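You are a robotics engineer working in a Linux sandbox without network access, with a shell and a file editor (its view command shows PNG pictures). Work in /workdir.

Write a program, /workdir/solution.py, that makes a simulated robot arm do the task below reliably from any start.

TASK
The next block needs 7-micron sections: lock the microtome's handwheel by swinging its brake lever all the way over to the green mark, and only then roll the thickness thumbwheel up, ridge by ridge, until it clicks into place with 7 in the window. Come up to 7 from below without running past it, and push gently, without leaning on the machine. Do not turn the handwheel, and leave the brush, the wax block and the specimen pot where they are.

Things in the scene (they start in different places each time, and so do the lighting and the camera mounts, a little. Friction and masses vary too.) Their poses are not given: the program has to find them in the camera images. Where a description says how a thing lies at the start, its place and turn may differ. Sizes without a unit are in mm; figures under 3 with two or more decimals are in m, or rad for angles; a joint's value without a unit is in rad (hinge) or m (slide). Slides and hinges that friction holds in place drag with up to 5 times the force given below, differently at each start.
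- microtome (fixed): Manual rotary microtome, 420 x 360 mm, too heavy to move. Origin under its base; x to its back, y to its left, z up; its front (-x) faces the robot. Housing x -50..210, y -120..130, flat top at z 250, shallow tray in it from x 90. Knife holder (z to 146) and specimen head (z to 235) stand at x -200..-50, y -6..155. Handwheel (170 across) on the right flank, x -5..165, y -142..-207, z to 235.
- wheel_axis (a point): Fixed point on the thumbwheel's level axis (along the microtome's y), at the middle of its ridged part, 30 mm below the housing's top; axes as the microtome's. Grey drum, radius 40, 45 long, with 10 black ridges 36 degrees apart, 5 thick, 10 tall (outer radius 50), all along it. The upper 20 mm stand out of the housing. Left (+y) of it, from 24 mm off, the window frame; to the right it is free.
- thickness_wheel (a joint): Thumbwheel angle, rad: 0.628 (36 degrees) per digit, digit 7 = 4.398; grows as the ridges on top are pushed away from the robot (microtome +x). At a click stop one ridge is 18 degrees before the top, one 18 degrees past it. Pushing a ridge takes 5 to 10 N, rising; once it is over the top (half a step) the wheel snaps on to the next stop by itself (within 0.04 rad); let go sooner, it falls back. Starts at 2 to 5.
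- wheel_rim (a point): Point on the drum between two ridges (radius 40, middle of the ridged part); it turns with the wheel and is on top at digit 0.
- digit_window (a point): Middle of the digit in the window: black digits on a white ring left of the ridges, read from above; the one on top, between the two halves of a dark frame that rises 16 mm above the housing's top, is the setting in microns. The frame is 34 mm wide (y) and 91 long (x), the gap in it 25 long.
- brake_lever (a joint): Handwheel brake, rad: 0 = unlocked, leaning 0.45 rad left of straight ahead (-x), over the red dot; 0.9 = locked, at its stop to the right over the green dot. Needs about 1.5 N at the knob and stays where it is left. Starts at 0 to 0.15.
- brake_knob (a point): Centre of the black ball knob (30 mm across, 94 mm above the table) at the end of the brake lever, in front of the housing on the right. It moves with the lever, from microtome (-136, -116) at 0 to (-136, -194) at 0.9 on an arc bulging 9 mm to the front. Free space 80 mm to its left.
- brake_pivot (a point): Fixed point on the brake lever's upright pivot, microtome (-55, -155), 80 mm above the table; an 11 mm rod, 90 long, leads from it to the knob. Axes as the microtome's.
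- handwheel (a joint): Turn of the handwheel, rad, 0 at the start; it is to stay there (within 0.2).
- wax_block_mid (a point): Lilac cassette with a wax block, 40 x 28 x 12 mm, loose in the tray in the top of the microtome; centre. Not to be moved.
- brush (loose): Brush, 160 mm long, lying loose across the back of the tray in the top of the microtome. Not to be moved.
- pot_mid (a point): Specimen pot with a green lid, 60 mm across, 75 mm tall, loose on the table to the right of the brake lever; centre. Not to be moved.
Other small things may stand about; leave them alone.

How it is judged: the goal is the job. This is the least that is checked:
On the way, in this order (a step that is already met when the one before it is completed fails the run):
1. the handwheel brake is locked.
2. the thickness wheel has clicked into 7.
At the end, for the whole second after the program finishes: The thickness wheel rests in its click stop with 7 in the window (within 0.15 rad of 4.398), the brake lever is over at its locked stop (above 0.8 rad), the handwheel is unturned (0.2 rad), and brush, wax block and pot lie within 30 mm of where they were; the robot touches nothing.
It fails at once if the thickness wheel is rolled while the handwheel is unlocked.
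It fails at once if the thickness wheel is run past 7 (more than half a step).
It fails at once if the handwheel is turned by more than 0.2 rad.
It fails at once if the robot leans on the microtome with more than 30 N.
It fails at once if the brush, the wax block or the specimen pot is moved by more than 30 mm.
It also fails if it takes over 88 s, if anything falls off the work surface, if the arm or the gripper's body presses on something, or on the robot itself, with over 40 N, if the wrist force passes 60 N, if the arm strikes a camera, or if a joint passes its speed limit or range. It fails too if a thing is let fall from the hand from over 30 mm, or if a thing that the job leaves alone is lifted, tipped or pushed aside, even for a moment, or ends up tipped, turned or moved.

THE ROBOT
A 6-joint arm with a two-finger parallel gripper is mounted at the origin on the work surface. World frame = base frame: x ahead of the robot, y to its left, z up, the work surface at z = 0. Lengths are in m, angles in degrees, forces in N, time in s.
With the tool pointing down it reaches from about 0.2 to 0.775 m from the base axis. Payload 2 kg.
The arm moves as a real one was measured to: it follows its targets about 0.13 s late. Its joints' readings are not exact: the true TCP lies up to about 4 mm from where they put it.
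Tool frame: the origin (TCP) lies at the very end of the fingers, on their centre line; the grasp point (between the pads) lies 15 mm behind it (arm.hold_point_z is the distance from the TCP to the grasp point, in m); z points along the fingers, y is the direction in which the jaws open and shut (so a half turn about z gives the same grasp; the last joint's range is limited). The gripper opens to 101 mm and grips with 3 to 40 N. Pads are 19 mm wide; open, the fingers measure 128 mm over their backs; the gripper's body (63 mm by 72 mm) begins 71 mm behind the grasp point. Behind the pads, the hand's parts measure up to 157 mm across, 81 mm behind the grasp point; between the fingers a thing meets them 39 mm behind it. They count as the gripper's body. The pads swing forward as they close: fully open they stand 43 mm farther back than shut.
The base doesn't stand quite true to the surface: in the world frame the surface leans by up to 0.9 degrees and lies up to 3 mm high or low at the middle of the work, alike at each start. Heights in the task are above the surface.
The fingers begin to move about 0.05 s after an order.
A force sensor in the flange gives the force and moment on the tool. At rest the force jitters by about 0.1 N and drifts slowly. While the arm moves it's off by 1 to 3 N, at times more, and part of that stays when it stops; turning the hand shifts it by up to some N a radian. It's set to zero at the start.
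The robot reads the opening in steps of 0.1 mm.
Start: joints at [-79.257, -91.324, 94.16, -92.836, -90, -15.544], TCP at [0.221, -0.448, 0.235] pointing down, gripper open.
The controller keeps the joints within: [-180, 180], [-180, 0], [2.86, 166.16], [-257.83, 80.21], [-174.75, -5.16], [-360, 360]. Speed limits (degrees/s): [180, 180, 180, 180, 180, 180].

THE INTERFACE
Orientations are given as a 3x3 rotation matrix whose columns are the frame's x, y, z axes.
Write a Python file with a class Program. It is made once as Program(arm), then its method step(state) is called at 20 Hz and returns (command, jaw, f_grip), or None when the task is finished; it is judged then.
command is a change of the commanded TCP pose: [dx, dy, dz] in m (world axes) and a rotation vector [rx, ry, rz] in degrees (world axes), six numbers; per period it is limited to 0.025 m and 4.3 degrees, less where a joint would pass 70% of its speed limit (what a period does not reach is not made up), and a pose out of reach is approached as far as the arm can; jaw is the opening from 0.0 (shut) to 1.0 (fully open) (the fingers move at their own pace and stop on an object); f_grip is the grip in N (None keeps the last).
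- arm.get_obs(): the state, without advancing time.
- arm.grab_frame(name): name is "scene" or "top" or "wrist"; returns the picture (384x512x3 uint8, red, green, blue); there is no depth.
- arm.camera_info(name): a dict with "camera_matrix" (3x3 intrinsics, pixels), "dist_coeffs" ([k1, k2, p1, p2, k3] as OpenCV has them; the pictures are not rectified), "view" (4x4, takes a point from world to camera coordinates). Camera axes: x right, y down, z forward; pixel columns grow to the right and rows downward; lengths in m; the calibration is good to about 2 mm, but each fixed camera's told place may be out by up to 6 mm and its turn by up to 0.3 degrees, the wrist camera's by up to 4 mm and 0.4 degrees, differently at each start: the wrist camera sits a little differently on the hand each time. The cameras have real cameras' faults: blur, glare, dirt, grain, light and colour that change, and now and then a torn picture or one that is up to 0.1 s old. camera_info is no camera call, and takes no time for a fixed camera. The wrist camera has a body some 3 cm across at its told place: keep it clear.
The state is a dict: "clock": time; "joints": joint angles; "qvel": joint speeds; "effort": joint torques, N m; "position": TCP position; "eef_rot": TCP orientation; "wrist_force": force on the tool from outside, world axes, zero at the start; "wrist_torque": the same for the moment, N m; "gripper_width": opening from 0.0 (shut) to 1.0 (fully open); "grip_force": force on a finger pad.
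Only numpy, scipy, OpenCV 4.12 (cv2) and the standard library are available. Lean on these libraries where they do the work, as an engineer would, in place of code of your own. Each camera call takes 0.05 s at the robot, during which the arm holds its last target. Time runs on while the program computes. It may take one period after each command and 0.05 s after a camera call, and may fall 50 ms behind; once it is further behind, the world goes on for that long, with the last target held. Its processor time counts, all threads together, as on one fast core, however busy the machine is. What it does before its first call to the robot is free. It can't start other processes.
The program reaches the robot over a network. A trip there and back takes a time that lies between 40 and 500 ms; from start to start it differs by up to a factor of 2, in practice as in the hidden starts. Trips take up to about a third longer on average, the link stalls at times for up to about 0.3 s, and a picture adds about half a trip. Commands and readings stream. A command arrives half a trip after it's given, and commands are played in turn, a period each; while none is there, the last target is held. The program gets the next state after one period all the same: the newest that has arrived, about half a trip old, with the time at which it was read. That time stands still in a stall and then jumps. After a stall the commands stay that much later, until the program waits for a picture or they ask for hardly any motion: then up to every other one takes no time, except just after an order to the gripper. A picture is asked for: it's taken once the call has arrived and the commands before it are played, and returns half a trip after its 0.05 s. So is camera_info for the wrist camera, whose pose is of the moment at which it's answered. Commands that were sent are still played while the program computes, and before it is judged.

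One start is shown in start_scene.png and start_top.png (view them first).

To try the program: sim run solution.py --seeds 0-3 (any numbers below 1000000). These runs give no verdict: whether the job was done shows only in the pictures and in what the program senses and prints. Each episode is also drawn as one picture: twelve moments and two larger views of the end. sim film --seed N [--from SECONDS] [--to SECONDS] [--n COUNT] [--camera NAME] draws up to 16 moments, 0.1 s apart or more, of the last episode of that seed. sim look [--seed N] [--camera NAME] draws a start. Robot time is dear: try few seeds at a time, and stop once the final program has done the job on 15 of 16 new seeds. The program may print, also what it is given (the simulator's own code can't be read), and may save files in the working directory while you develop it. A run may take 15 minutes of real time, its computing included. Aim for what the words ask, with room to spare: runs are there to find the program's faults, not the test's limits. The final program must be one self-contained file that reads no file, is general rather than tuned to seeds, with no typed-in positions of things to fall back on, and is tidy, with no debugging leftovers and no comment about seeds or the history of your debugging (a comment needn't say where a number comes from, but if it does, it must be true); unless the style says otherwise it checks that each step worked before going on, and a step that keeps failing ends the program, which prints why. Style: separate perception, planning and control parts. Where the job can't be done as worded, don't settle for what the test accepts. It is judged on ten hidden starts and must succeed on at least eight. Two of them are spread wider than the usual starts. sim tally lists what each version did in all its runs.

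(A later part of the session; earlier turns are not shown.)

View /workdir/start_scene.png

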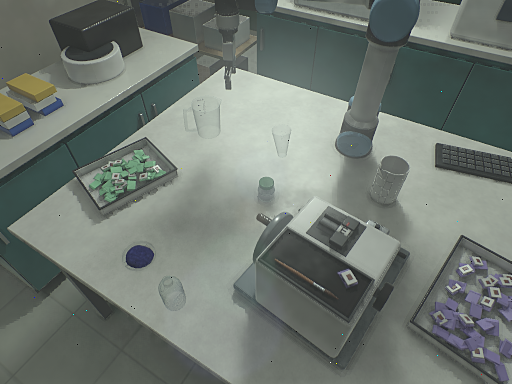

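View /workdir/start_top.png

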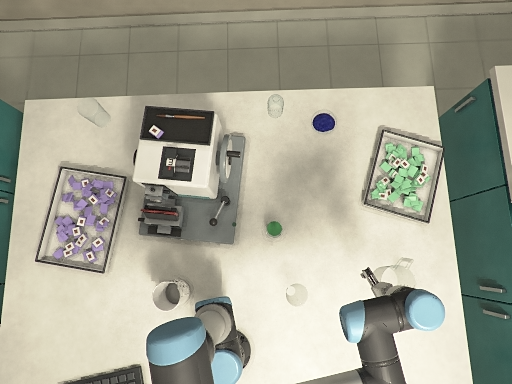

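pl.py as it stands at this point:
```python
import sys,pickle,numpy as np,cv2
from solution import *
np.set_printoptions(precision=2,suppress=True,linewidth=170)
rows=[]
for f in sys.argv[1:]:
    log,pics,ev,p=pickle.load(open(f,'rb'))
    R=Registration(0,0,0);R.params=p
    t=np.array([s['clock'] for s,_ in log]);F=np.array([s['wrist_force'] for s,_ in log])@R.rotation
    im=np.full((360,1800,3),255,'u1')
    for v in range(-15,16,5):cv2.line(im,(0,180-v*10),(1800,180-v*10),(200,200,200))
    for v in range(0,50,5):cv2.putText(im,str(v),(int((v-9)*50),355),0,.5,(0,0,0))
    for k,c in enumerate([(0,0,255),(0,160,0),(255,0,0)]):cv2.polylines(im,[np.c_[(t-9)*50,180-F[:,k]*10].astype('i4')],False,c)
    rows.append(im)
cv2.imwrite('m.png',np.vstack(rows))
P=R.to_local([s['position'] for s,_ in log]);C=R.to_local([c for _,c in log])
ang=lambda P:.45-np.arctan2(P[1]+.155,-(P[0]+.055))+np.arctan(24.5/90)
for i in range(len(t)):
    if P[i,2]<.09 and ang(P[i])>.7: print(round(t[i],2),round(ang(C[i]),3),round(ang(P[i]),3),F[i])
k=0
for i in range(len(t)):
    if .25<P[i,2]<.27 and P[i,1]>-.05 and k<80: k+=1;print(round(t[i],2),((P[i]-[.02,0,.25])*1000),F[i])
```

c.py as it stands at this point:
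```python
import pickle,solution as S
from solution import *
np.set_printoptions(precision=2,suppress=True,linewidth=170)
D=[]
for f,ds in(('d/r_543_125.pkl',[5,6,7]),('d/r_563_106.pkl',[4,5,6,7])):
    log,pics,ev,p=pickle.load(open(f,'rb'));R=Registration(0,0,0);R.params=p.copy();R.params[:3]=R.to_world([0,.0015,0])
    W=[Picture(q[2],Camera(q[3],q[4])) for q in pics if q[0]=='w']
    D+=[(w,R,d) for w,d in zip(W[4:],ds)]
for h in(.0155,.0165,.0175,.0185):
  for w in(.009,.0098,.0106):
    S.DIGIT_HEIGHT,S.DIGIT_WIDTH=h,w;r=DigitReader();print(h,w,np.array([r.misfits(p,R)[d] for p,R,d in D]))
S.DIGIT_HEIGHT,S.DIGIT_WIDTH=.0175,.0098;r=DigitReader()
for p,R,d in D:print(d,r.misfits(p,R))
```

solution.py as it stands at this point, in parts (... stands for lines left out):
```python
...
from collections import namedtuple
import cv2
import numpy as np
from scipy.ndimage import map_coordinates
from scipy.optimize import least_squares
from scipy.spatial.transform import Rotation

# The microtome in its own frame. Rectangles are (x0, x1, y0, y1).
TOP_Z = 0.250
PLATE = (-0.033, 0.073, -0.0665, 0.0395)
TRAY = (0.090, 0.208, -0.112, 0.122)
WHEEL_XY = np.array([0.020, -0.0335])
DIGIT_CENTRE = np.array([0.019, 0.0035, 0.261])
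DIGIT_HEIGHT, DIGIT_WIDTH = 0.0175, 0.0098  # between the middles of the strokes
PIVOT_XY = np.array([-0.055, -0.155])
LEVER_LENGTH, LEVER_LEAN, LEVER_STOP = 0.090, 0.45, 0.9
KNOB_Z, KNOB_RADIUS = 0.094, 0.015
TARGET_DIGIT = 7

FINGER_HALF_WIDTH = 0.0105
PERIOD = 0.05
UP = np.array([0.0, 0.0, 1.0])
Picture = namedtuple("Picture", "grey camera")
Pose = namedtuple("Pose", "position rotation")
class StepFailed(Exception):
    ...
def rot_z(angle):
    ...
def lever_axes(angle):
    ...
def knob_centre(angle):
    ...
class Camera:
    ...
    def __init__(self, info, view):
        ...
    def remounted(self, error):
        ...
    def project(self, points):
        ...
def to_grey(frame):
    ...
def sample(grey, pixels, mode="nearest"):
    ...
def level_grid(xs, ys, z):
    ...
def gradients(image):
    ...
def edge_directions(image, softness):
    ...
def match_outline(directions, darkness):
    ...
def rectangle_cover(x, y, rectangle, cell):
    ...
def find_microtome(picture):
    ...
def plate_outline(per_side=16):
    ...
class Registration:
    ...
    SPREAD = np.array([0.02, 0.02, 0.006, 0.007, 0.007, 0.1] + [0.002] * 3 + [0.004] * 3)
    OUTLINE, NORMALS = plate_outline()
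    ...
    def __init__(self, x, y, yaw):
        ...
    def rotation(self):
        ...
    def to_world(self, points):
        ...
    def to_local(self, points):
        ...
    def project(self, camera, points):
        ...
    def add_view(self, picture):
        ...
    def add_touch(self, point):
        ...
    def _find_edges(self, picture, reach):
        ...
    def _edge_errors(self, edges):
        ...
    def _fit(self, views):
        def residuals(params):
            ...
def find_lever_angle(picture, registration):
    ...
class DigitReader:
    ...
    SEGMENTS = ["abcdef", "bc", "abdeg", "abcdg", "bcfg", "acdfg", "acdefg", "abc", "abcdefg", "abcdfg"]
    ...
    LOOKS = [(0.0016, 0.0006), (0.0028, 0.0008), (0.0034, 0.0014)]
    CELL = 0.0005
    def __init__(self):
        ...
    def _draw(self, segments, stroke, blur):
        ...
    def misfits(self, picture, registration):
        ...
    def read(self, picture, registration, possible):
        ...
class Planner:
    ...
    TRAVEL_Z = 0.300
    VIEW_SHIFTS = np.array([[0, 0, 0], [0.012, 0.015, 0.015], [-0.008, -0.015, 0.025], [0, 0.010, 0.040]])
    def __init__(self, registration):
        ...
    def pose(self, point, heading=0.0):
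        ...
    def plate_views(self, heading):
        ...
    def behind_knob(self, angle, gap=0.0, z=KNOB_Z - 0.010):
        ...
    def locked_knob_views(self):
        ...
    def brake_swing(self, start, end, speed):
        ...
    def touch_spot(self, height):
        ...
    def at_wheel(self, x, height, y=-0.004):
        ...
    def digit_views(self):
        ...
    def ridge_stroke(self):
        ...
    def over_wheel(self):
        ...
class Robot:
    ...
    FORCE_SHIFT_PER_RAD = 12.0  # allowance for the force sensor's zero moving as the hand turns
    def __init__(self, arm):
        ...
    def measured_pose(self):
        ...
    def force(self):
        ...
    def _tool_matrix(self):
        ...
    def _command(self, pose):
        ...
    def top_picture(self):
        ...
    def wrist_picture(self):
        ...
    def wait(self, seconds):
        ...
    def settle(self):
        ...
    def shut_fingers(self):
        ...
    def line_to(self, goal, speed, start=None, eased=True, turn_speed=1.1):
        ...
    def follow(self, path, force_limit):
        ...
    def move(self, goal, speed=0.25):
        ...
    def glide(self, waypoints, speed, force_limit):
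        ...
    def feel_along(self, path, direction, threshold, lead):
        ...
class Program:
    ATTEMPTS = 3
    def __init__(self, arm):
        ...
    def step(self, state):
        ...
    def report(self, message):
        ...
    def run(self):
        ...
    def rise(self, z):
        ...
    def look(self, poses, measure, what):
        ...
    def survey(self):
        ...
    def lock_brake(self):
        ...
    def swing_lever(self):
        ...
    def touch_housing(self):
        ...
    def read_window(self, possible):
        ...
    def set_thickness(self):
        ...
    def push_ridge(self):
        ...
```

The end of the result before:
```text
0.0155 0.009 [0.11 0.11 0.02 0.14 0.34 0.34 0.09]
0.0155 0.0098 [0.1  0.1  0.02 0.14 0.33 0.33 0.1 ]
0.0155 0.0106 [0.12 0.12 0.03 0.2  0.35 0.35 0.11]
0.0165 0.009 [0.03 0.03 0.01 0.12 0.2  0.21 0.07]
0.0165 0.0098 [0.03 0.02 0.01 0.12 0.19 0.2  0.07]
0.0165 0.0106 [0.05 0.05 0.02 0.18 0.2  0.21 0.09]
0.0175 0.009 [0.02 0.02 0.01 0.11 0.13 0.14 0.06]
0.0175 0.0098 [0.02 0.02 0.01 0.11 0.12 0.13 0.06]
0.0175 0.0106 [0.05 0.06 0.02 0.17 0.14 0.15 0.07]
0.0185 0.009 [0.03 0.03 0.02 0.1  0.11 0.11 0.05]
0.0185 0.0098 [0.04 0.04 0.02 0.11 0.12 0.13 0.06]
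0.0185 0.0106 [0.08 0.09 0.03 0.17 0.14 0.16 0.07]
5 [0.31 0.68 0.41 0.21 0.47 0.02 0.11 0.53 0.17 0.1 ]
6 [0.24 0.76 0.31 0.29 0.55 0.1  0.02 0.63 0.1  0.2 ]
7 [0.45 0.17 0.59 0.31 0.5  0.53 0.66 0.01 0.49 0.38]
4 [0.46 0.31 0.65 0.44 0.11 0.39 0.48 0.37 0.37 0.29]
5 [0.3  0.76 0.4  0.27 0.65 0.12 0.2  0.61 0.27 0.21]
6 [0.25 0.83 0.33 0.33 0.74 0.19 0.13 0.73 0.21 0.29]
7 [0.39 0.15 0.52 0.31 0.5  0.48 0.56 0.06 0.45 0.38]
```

```bash
cd /workdir; sed -i 's/= 0.0175, 0.0098  #/= 0.018, 0.0094  #/' solution.py; mkdir -p d/old; mv d/r_* d/old; cat solution.py dbg_tail.py > dev.py; sim run dev.py --seeds 4-9
```

```text
seed 4: ran (38.86 s, 0.12 s of it while the program computed)
  peaks (forces smoothed over 0.04 s; joint_speed as a share of its limit): {'wrist_N': 15.95, 'joint_speed': 0.35}
  printed:
      7.9 s  microtome at (0.659, 0.014), turned -7.5 degrees
     18.2 s  brake lever: stop felt, knob seen at 0.89 rad
     24.3 s  housing touched +1.1 mm from where it was seen
     25.6 s  window shows 5
     31.1 s  pushed with 10.3 N, window shows 6
     36.6 s  pushed with 9.9 N, window shows 7
     36.6 s  done: brake locked, 7 in the window
    d/r_659_092.pkl [0.6592, 0.0135, -0.0003, -0.0016, 0.0019, -0.1317, -0.0002, -0.0014, 0.0007, 0.0008, -0.0009, -0.0003]
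seed 5: ran (44.34 s, 0.07 s of it while the program computed)
  peaks (forces smoothed over 0.04 s; joint_speed as a share of its limit): {'wrist_N': 13.89, 'joint_speed': 0.35}
  printed:
      7.7 s  microtome at (0.665, 0.045), turned -19.6 degrees
     18.5 s  brake lever: stop felt, knob seen at 0.91 rad
     24.8 s  housing touched -0.1 mm from where it was seen
     26.1 s  window shows 4
     31.5 s  pushed with 9.4 N, window shows 5
     36.9 s  pushed with 10.5 N, window shows 6
     42.2 s  pushed with 10.1 N, window shows 7
     42.2 s  done: brake locked, 7 in the window
    d/r_665_080.pkl [0.6649, 0.0448, 0.0001, 0.0009, 0.0056, -0.3419, 0.0006, -0.0028, -0.0012, 0.0031, 0.0006, 0.0]
seed 6: ran (41.17 s, 0.18 s of it while the program computed)
  peaks (forces smoothed over 0.04 s; joint_speed as a share of its limit): {'wrist_N': 21.62, 'joint_speed': 0.34}
  printed:
      8.0 s  microtome at (0.634, 0.075), turned 23.0 degrees
     18.8 s  brake lever: stop felt, knob seen at 0.88 rad
     26.6 s  housing touched -4.9 mm from where it was seen
     28.0 s  window shows 5
     33.5 s  pushed with 9.8 N, window shows 6
     39.0 s  pushed with 9.8 N, window shows 7
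     39.0 s  done: brake locked, 7 in the window
    d/r_633_123.pkl [0.6332, 0.0759, 0.0003, 0.0024, 0.0034, 0.4021, 0.0008, 0.0006, -0.0052, -0.0002, -0.0005, -0.0005]
seed 7: ran (56.08 s, 0.05 s of it while the program computed)
  peaks (forces smoothed over 0.04 s; joint_speed as a share of its limit): {'wrist_N': 12.18, 'joint_speed': 0.34}
  printed:
      7.8 s  microtome at (0.654, 0.072), turned -17.1 degrees
     18.1 s  brake lever: stop felt, knob seen at 0.87 rad
     25.0 s  housing touched -2.6 mm from where it was seen
     26.3 s  window shows 2
     31.8 s  pushed with 9.8 N, window shows 3
     37.2 s  pushed with 10.3 N, window shows 4
     42.7 s  pushed with 10.4 N, window shows 5
     48.5 s  pushed with 10.2 N, window shows 6
     54.0 s  pushed with 10.7 N, window shows 7
     54.0 s  done: brake locked, 7 in the window
    d/r_654_083.pkl [0.6537, 0.0724, 0.0001, 0.0005, 0.0021, -0.2992, -0.0008, 0.0003, -0.0027, 0.0001, -0.0018, -0.0005]
seed 8: ran (45.41 s, 0.06 s of it while the program computed)
  peaks (forces smoothed over 0.04 s; joint_speed as a share of its limit): {'wrist_N': 14.65, 'joint_speed': 0.35}
  printed:
      7.7 s  microtome at (0.564, 0.040), turned 17.1 degrees
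     18.2 s  brake lever: stop felt, knob seen at 0.89 rad
     25.2 s  housing touched -2.8 mm from where it was seen
     26.6 s  window shows 4
     32.2 s  pushed with 9.9 N, window shows 5
     37.7 s  pushed with 9.9 N, window shows 6
     43.3 s  pushed with 9.8 N, window shows 7
     43.3 s  done: brake locked, 7 in the window
    d/r_563_117.pkl [0.5635, 0.0398, -0.0, -0.0021, 0.0037, 0.2982, -0.0008, 0.0009, -0.0027, -0.0004, -0.0012, -0.0002]
seed 9: ran (39.05 s)
  peaks (forces smoothed over 0.04 s; joint_speed as a share of its limit): {'wrist_N': 14.89, 'joint_speed': 0.34}
  printed:
      7.1 s  microtome at (0.550, -0.052), turned 6.8 degrees
     17.5 s  brake lever: stop felt, knob seen at 0.89 rad
     24.6 s  housing touched -2.9 mm from where it was seen
     26.0 s  window shows 5
     31.5 s  pushed with 9.6 N, window shows 6
     36.9 s  pushed with 9.5 N, window shows 7
     36.9 s  done: brake locked, 7 in the window
    d/r_550_107.pkl [0.5498, -0.0516, 0.0004, 0.0041, 0.0006, 0.1187, 0.0013, -0.0004, -0.0034, 0.0015, 0.0014, 0.0001]
seed 4 drawn, picture: /workdir/pics/film_10_4.png
seed 5 drawn, picture: /workdir/pics/film_10_5.png
seed 6 drawn, picture: /workdir/pics/film_10_6.png
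seed 7 drawn, picture: /workdir/pics/film_10_7.png
seed 8 drawn, picture: /workdir/pics/film_10_8.png
seed 9 drawn, picture: /workdir/pics/film_10_9.png
6 run
```

```bash
cd /workdir; sed -i 's/^k=0/k=999/' pl.py; python3 pl.py d/r_659_092.pkl d/r_550_107.pkl d/r_633_123.pkl | awk 'NR>15'; cat > c.py <<'E'
import pickle,glob,solution as S
from solution import *
np.set_printoptions(precision=2,suppress=True,linewidth=170)
r=DigitReader();rows=[]
o=cv2.minMaxLoc;sc=[]
def mm(a):x=o(a);sc.append(x[1]);return x
cv2.minMaxLoc=mm
for f in sorted(glob.glob('d/r_*')):
    log,pics,ev,p=pickle.load(open(f,'rb'));R=Registration(0,0,0);R.params=p
    A=[Picture(q[2],Camera(q[3],q[4])) for q in pics];sc.clear()
    pl=find_microtome(A[0]);print(f,'top',round(max(sc),2),(np.array(pl)-p[[0,1,5]])*[1e3,1e3,57]);Q=Registration(*pl);Q.add_view(A[1]);Q.add_view(A[2]);print('  inl',[v.found.reshape(4,-1).mean(1) for v in Q.views])
    sc.clear();print('  knob',find_lever_angle(A[3],R),sc)
    print('  ',[(int(m.argmin()),np.sort(m)[:2]) for m in [r.misfits(a,R) for a in A[4:]]])
    rows.append(np.hstack([cv2.resize(a.grey,None,fx=.6,fy=.6) for a in A[:5]+A[-1:]]))
cv2.imwrite('m2.png',np.vstack(rows))
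E
python3 c.py
```

View /workdir/m.png

View /workdir/m2.png

```text
14.81 0.822 0.804 [-3.99  6.55  2.01]
14.86 0.824 0.806 [-4.28  6.93  2.29]
14.91 0.827 0.808 [-4.21  7.27  1.89]
14.96 0.829 0.81 [-4.57  7.24  1.99]
15.01 0.831 0.813 [-4.09  6.77  1.57]
15.06 0.833 0.815 [-4.39  6.45  1.72]
15.11 0.836 0.817 [-4.29  7.33  1.73]
15.16 0.838 0.82 [-3.73  7.    2.17]
15.21 0.84 0.821 [-4.31  6.44  1.77]
15.26 0.842 0.824 [-3.94  6.73  1.75]
15.31 0.845 0.826 [-4.41  6.23  1.88]
15.36 0.847 0.828 [-4.19  6.92  1.92]
15.41 0.849 0.831 [-3.74  7.03  2.02]
15.46 0.851 0.833 [-4.58  6.92  1.77]
15.5 0.854 0.835 [-4.31  6.75  1.82]
15.56 0.856 0.837 [-4.69  6.97  1.96]
15.61 0.858 0.84 [-4.54  6.98  1.52]
15.66 0.86 0.842 [-4.48  7.26  2.  ]
15.71 0.862 0.844 [-4.34  7.26  1.86]
15.76 0.865 0.847 [-4.57  7.32  1.25]
15.81 0.867 0.849 [-4.33  6.89  1.53]
15.86 0.869 0.851 [-4.16  6.76  1.33]
15.91 0.871 0.853 [-3.99  6.9   1.31]
15.96 0.874 0.855 [-4.67  6.56  1.33]
16.01 0.876 0.858 [-4.65  6.43  1.62]
16.06 0.878 0.86 [-4.87  6.76  1.61]
16.11 0.88 0.862 [-4.84  7.24  1.96]
16.16 0.883 0.864 [-5.3   7.29  1.83]
16.21 0.885 0.867 [-4.85  6.72  1.97]
16.26 0.887 0.869 [-4.55  6.53  1.65]
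16.31 0.889 0.871 [-5.27  6.88  1.71]
16.36 0.892 0.873 [-5.02  6.99  1.81]
16.41 0.894 0.875 [-5.02  6.94  1.58]
16.46 0.896 0.878 [-4.83  6.54  1.86]
16.51 0.898 0.88 [-4.82  6.83  1.67]
16.56 0.9 0.882 [-4.54  7.01  1.81]
16.61 0.903 0.884 [-4.97  6.38  1.06]
16.66 0.905 0.887 [-4.72  6.65  1.41]
16.71 0.907 0.889 [-4.56  6.06  1.8 ]
16.76 0.909 0.891 [-5.11  6.21  1.71]
16.81 0.912 0.893 [-5.19  6.55  1.27]
16.86 0.914 0.896 [-5.17  6.84  1.92]
16.91 0.916 0.897 [-5.2   8.    1.97]
16.96 0.918 0.898 [-6.28  9.19  3.24]
17.01 0.921 0.899 [-6.88  9.69  3.45]
17.05 0.923 0.9 [-7.22 11.17  4.25]
17.05 0.925 0.9 [-7.22 11.17  4.25]
17.05 0.927 0.9 [-7.22 11.17  4.25]
17.05 0.93 0.9 [-7.22 11.17  4.25]
17.26 0.923 0.902 [-9.42 15.58  6.72]
17.31 0.905 0.903 [-9.65 15.93  7.16]
17.36 0.879 0.903 [-10.21  16.69   7.64]
17.41 0.851 0.904 [-10.19  17.76   7.84]
17.46 0.823 0.904 [-11.03  18.61   9.07]
17.51 0.799 0.905 [-11.27  19.34   9.49]
17.56 0.782 0.903 [-9.89 17.07  7.89]
17.61 0.775 0.899 [-6.07 10.21  3.14]
17.66 0.775 0.891 [-2.54  3.4  -0.25]
17.71 0.775 0.876 [-1.39  1.16 -0.42]
17.76 0.775 0.853 [-1.52  1.39  0.37]
17.81 0.775 0.828 [-2.07  1.2  -0.11]
17.86 0.774 0.806 [-1.28  1.08 -0.03]
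17.91 0.774 0.791 [-2.22  1.29  0.14]
d/r_550_107.pkl top 0.85 [ 5.64 -2.32 -0.8 ]
  inl [array([1., 1., 1., 1.]), array([0.94, 1.  , 1.  , 1.  ])]
  knob 0.8892621998280873 [0.8314309120178223]
   [(5, array([0.05, 0.12], dtype=float32)), (6, array([0.05, 0.14], dtype=float32)), (7, array([0.04, 0.17], dtype=float32))]
d/r_563_117.pkl top 0.86 [ 4.8  -3.27 -1.08]
  inl [array([1., 1., 1., 1.]), array([1., 1., 1., 1.])]
  knob 0.893945725087997 [0.875259280204773]
   [(4, array([0.1 , 0.34], dtype=float32)), (5, array([0.12, 0.14], dtype=float32)), (6, array([0.12, 0.16], dtype=float32)), (7, array([0.09, 0.16], dtype=float32))]
d/r_633_123.pkl top 0.87 [-1.98 -2.79 -1.04]
  inl [array([1.  , 1.  , 1.  , 0.81]), array([1., 1., 1., 1.])]
  knob 0.893945725087997 [0.8490954637527466]
   [(5, array([0.05, 0.13], dtype=float32)), (6, array([0.05, 0.13], dtype=float32)), (7, array([0.03, 0.21], dtype=float32))]
d/r_654_083.pkl top 0.83 [ 0.46 -1.09 -0.85]
  inl [array([1.  , 1.  , 1.  , 0.75]), array([1., 1., 1., 1.])]
  knob 0.8748321629193421 [0.7294049263000488]
   [(2, array([0.02, 0.17], dtype=float32)), (3, array([0.02, 0.09], dtype=float32)), (4, array([0.03, 0.34], dtype=float32)), (5, array([0.02, 0.09], dtype=float32)), (6, array([0.02, 0.1 ], dtype=float32)), (7, array([0.01, 0.15], dtype=float32))]
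d/r_659_092.pkl top 0.84 [-3.34 -1.72 -0.45]
  inl [array([1., 1., 1., 1.]), array([1., 1., 1., 1.])]
  knob 0.8892621998280873 [0.8847559094429016]
   [(5, array([0.04, 0.1 ], dtype=float32)), (6, array([0.04, 0.1 ], dtype=float32)), (7, array([0.02, 0.09], dtype=float32))]
d/r_665_080.pkl top 0.85 [ 0.19 -5.75 -0.41]
  inl [array([1., 1., 1., 1.]), array([1., 1., 1., 1.])]
  knob 0.9086971543919624 [0.8558300137519836]
   [(4, array([0.02, 0.32], dtype=float32)), (5, array([0.04, 0.1 ], dtype=float32)), (6, array([0.03, 0.12], dtype=float32)), (7, array([0.02, 0.1 ], dtype=float32))]
[ WARN:0@5.580] global loadsave.cpp:1063 imwrite_ Unsupported depth image for selected encoder is fallbacked to CV_8U.
```

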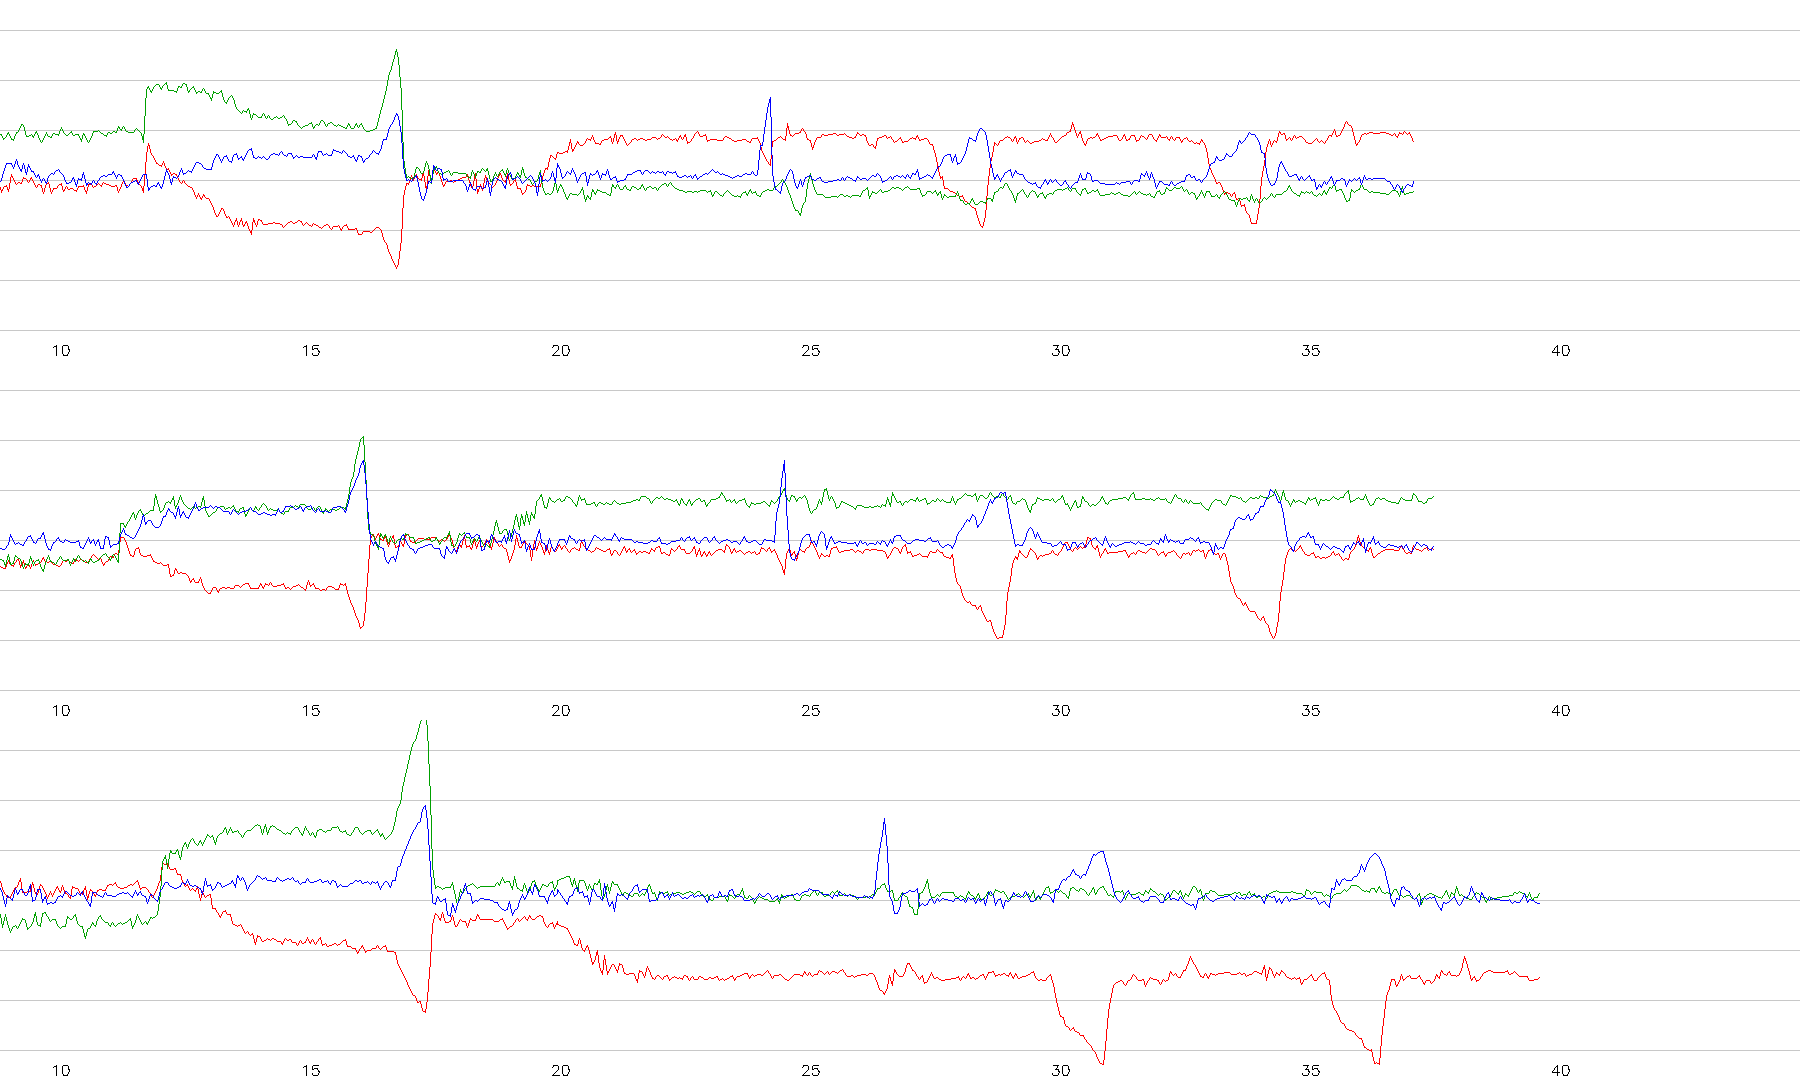

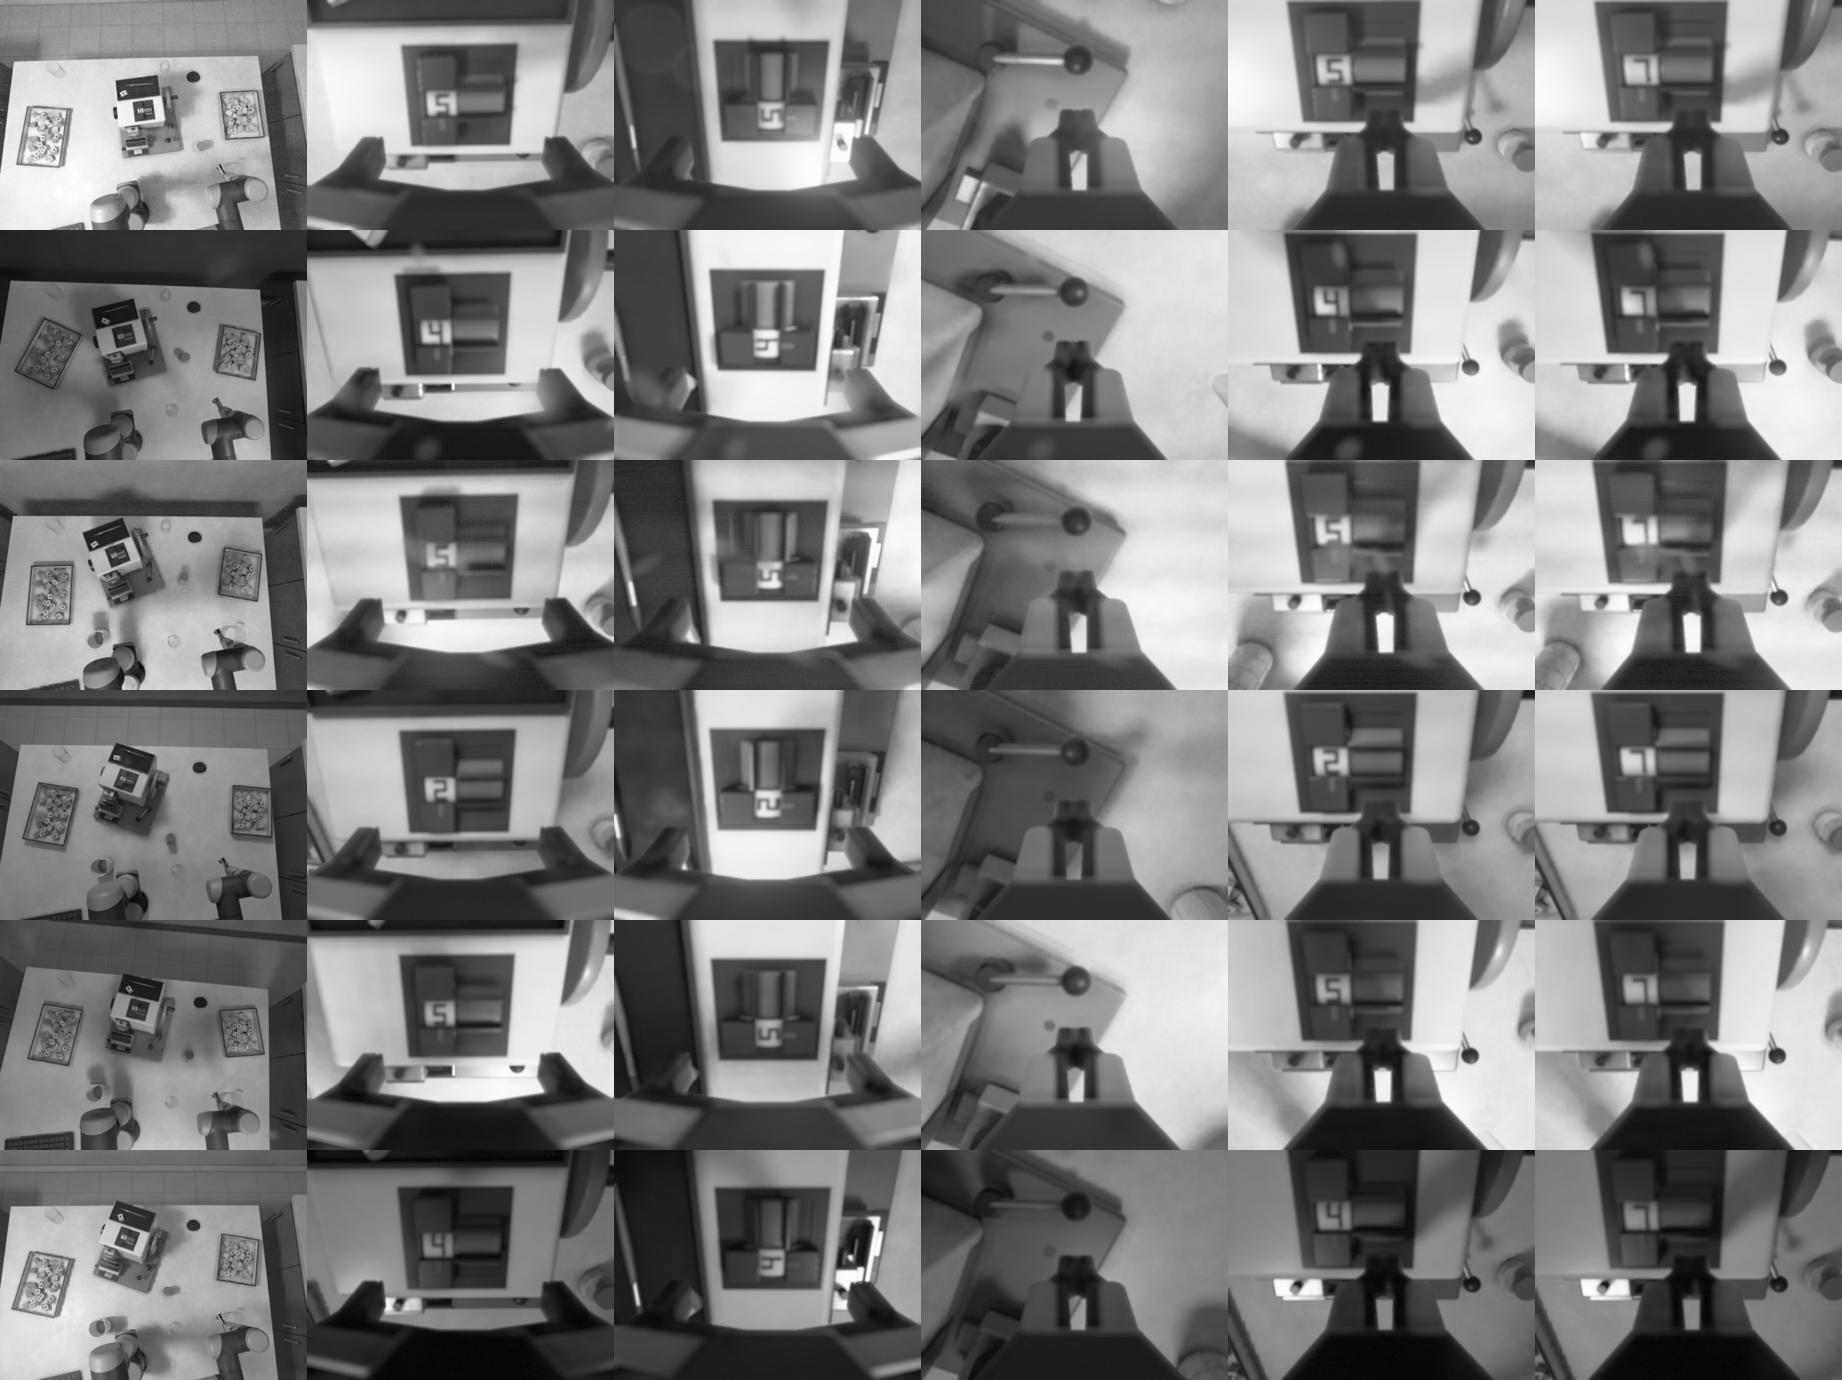

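```bash
cd /workdir; cat > c2.py <<'E'
import pickle,glob,re,solution as S
from solution import *
np.set_printoptions(precision=2,suppress=True,linewidth=200)
r=DigitReader();D=[]
for f in sorted(glob.glob('d/r_*'))+glob.glob('d/old/*'):
    log,pics,ev,p=pickle.load(open(f,'rb'));R=Registration(0,0,0);R.params=p.copy()
    if 'old' in f:R.params[:3]=R.to_world([0,.0015,0])
    ds=[int(m[-1]) for t,m in ev if 'window shows' in m]
    A=[Picture(q[2],Camera(q[3],q[4])) for q in pics]
    D+=[(a,R,d) for a,d in zip(A[-len(ds):],ds)]+[(A[1],R,ds[0]),(A[2],R,ds[0])]
sp=np.arange(-27,28)*.0005
def row(w):return w/(w.max(1,keepdims=True)+1)
def close(k,s=0):
    def f(w):
        b=cv2.morphologyEx(w,cv2.MORPH_CLOSE,np.ones(k,'u1'))
        return w/((cv2.GaussianBlur(b,(0,0),s) if s else b)+1)
    return f
V=dict(row=row,c11=close((11,11)),c15=close((15,15)),c19=close((19,19)),rc15=lambda w:close((15,15))(row(w)*200),rc19=lambda w:close((19,19),2)(row(w)*200))
ims=[]
for n,f in V.items():
    q=[];b=[];im=[]
    for a,R,d in D:
        w=f(sample(a.grey,R.project(a.camera,level_grid(sp,sp[2:-2],0.)+DIGIT_CENTRE)))
        m=np.array([1-max(cv2.matchTemplate(w,t,cv2.TM_CCOEFF_NORMED).max() for t in L) for L in r.templates])
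        q.append(np.delete(m,d).min()/m[d]);b.append(m[d]);im.append(cv2.normalize(w[::-1,::-1],None,0,255,cv2.NORM_MINMAX))
    print(n,np.sort(q)[:8],np.median(q),max(b));ims.append(np.hstack(im[:32]))
cv2.imwrite('m.png',np.vstack(ims).astype('u1'))
E
python3 c2.py
```

View /workdir/m.png

```text
row [1.18 1.28 1.48 1.67 1.73 1.88 2.06 2.11] 3.6963916 0.121671915
c11 [0.36 0.55 0.56 0.72 0.75 0.76 0.78 0.84] 1.2766099 0.34107977
c15 [0.38 0.52 0.61 0.62 0.66 0.69 0.7  0.71] 1.1928453 0.37382412
c19 [0.46 0.57 0.65 0.68 0.74 0.77 0.85 0.93] 1.3209517 0.34469038
rc15 [1.36 1.68 1.86 2.   2.03 2.05 2.12 2.16] 3.2856672 0.10533756
rc19 [1.61 1.72 1.84 1.88 1.89 2.   2.04 2.08] 3.5569544 0.09675676
```

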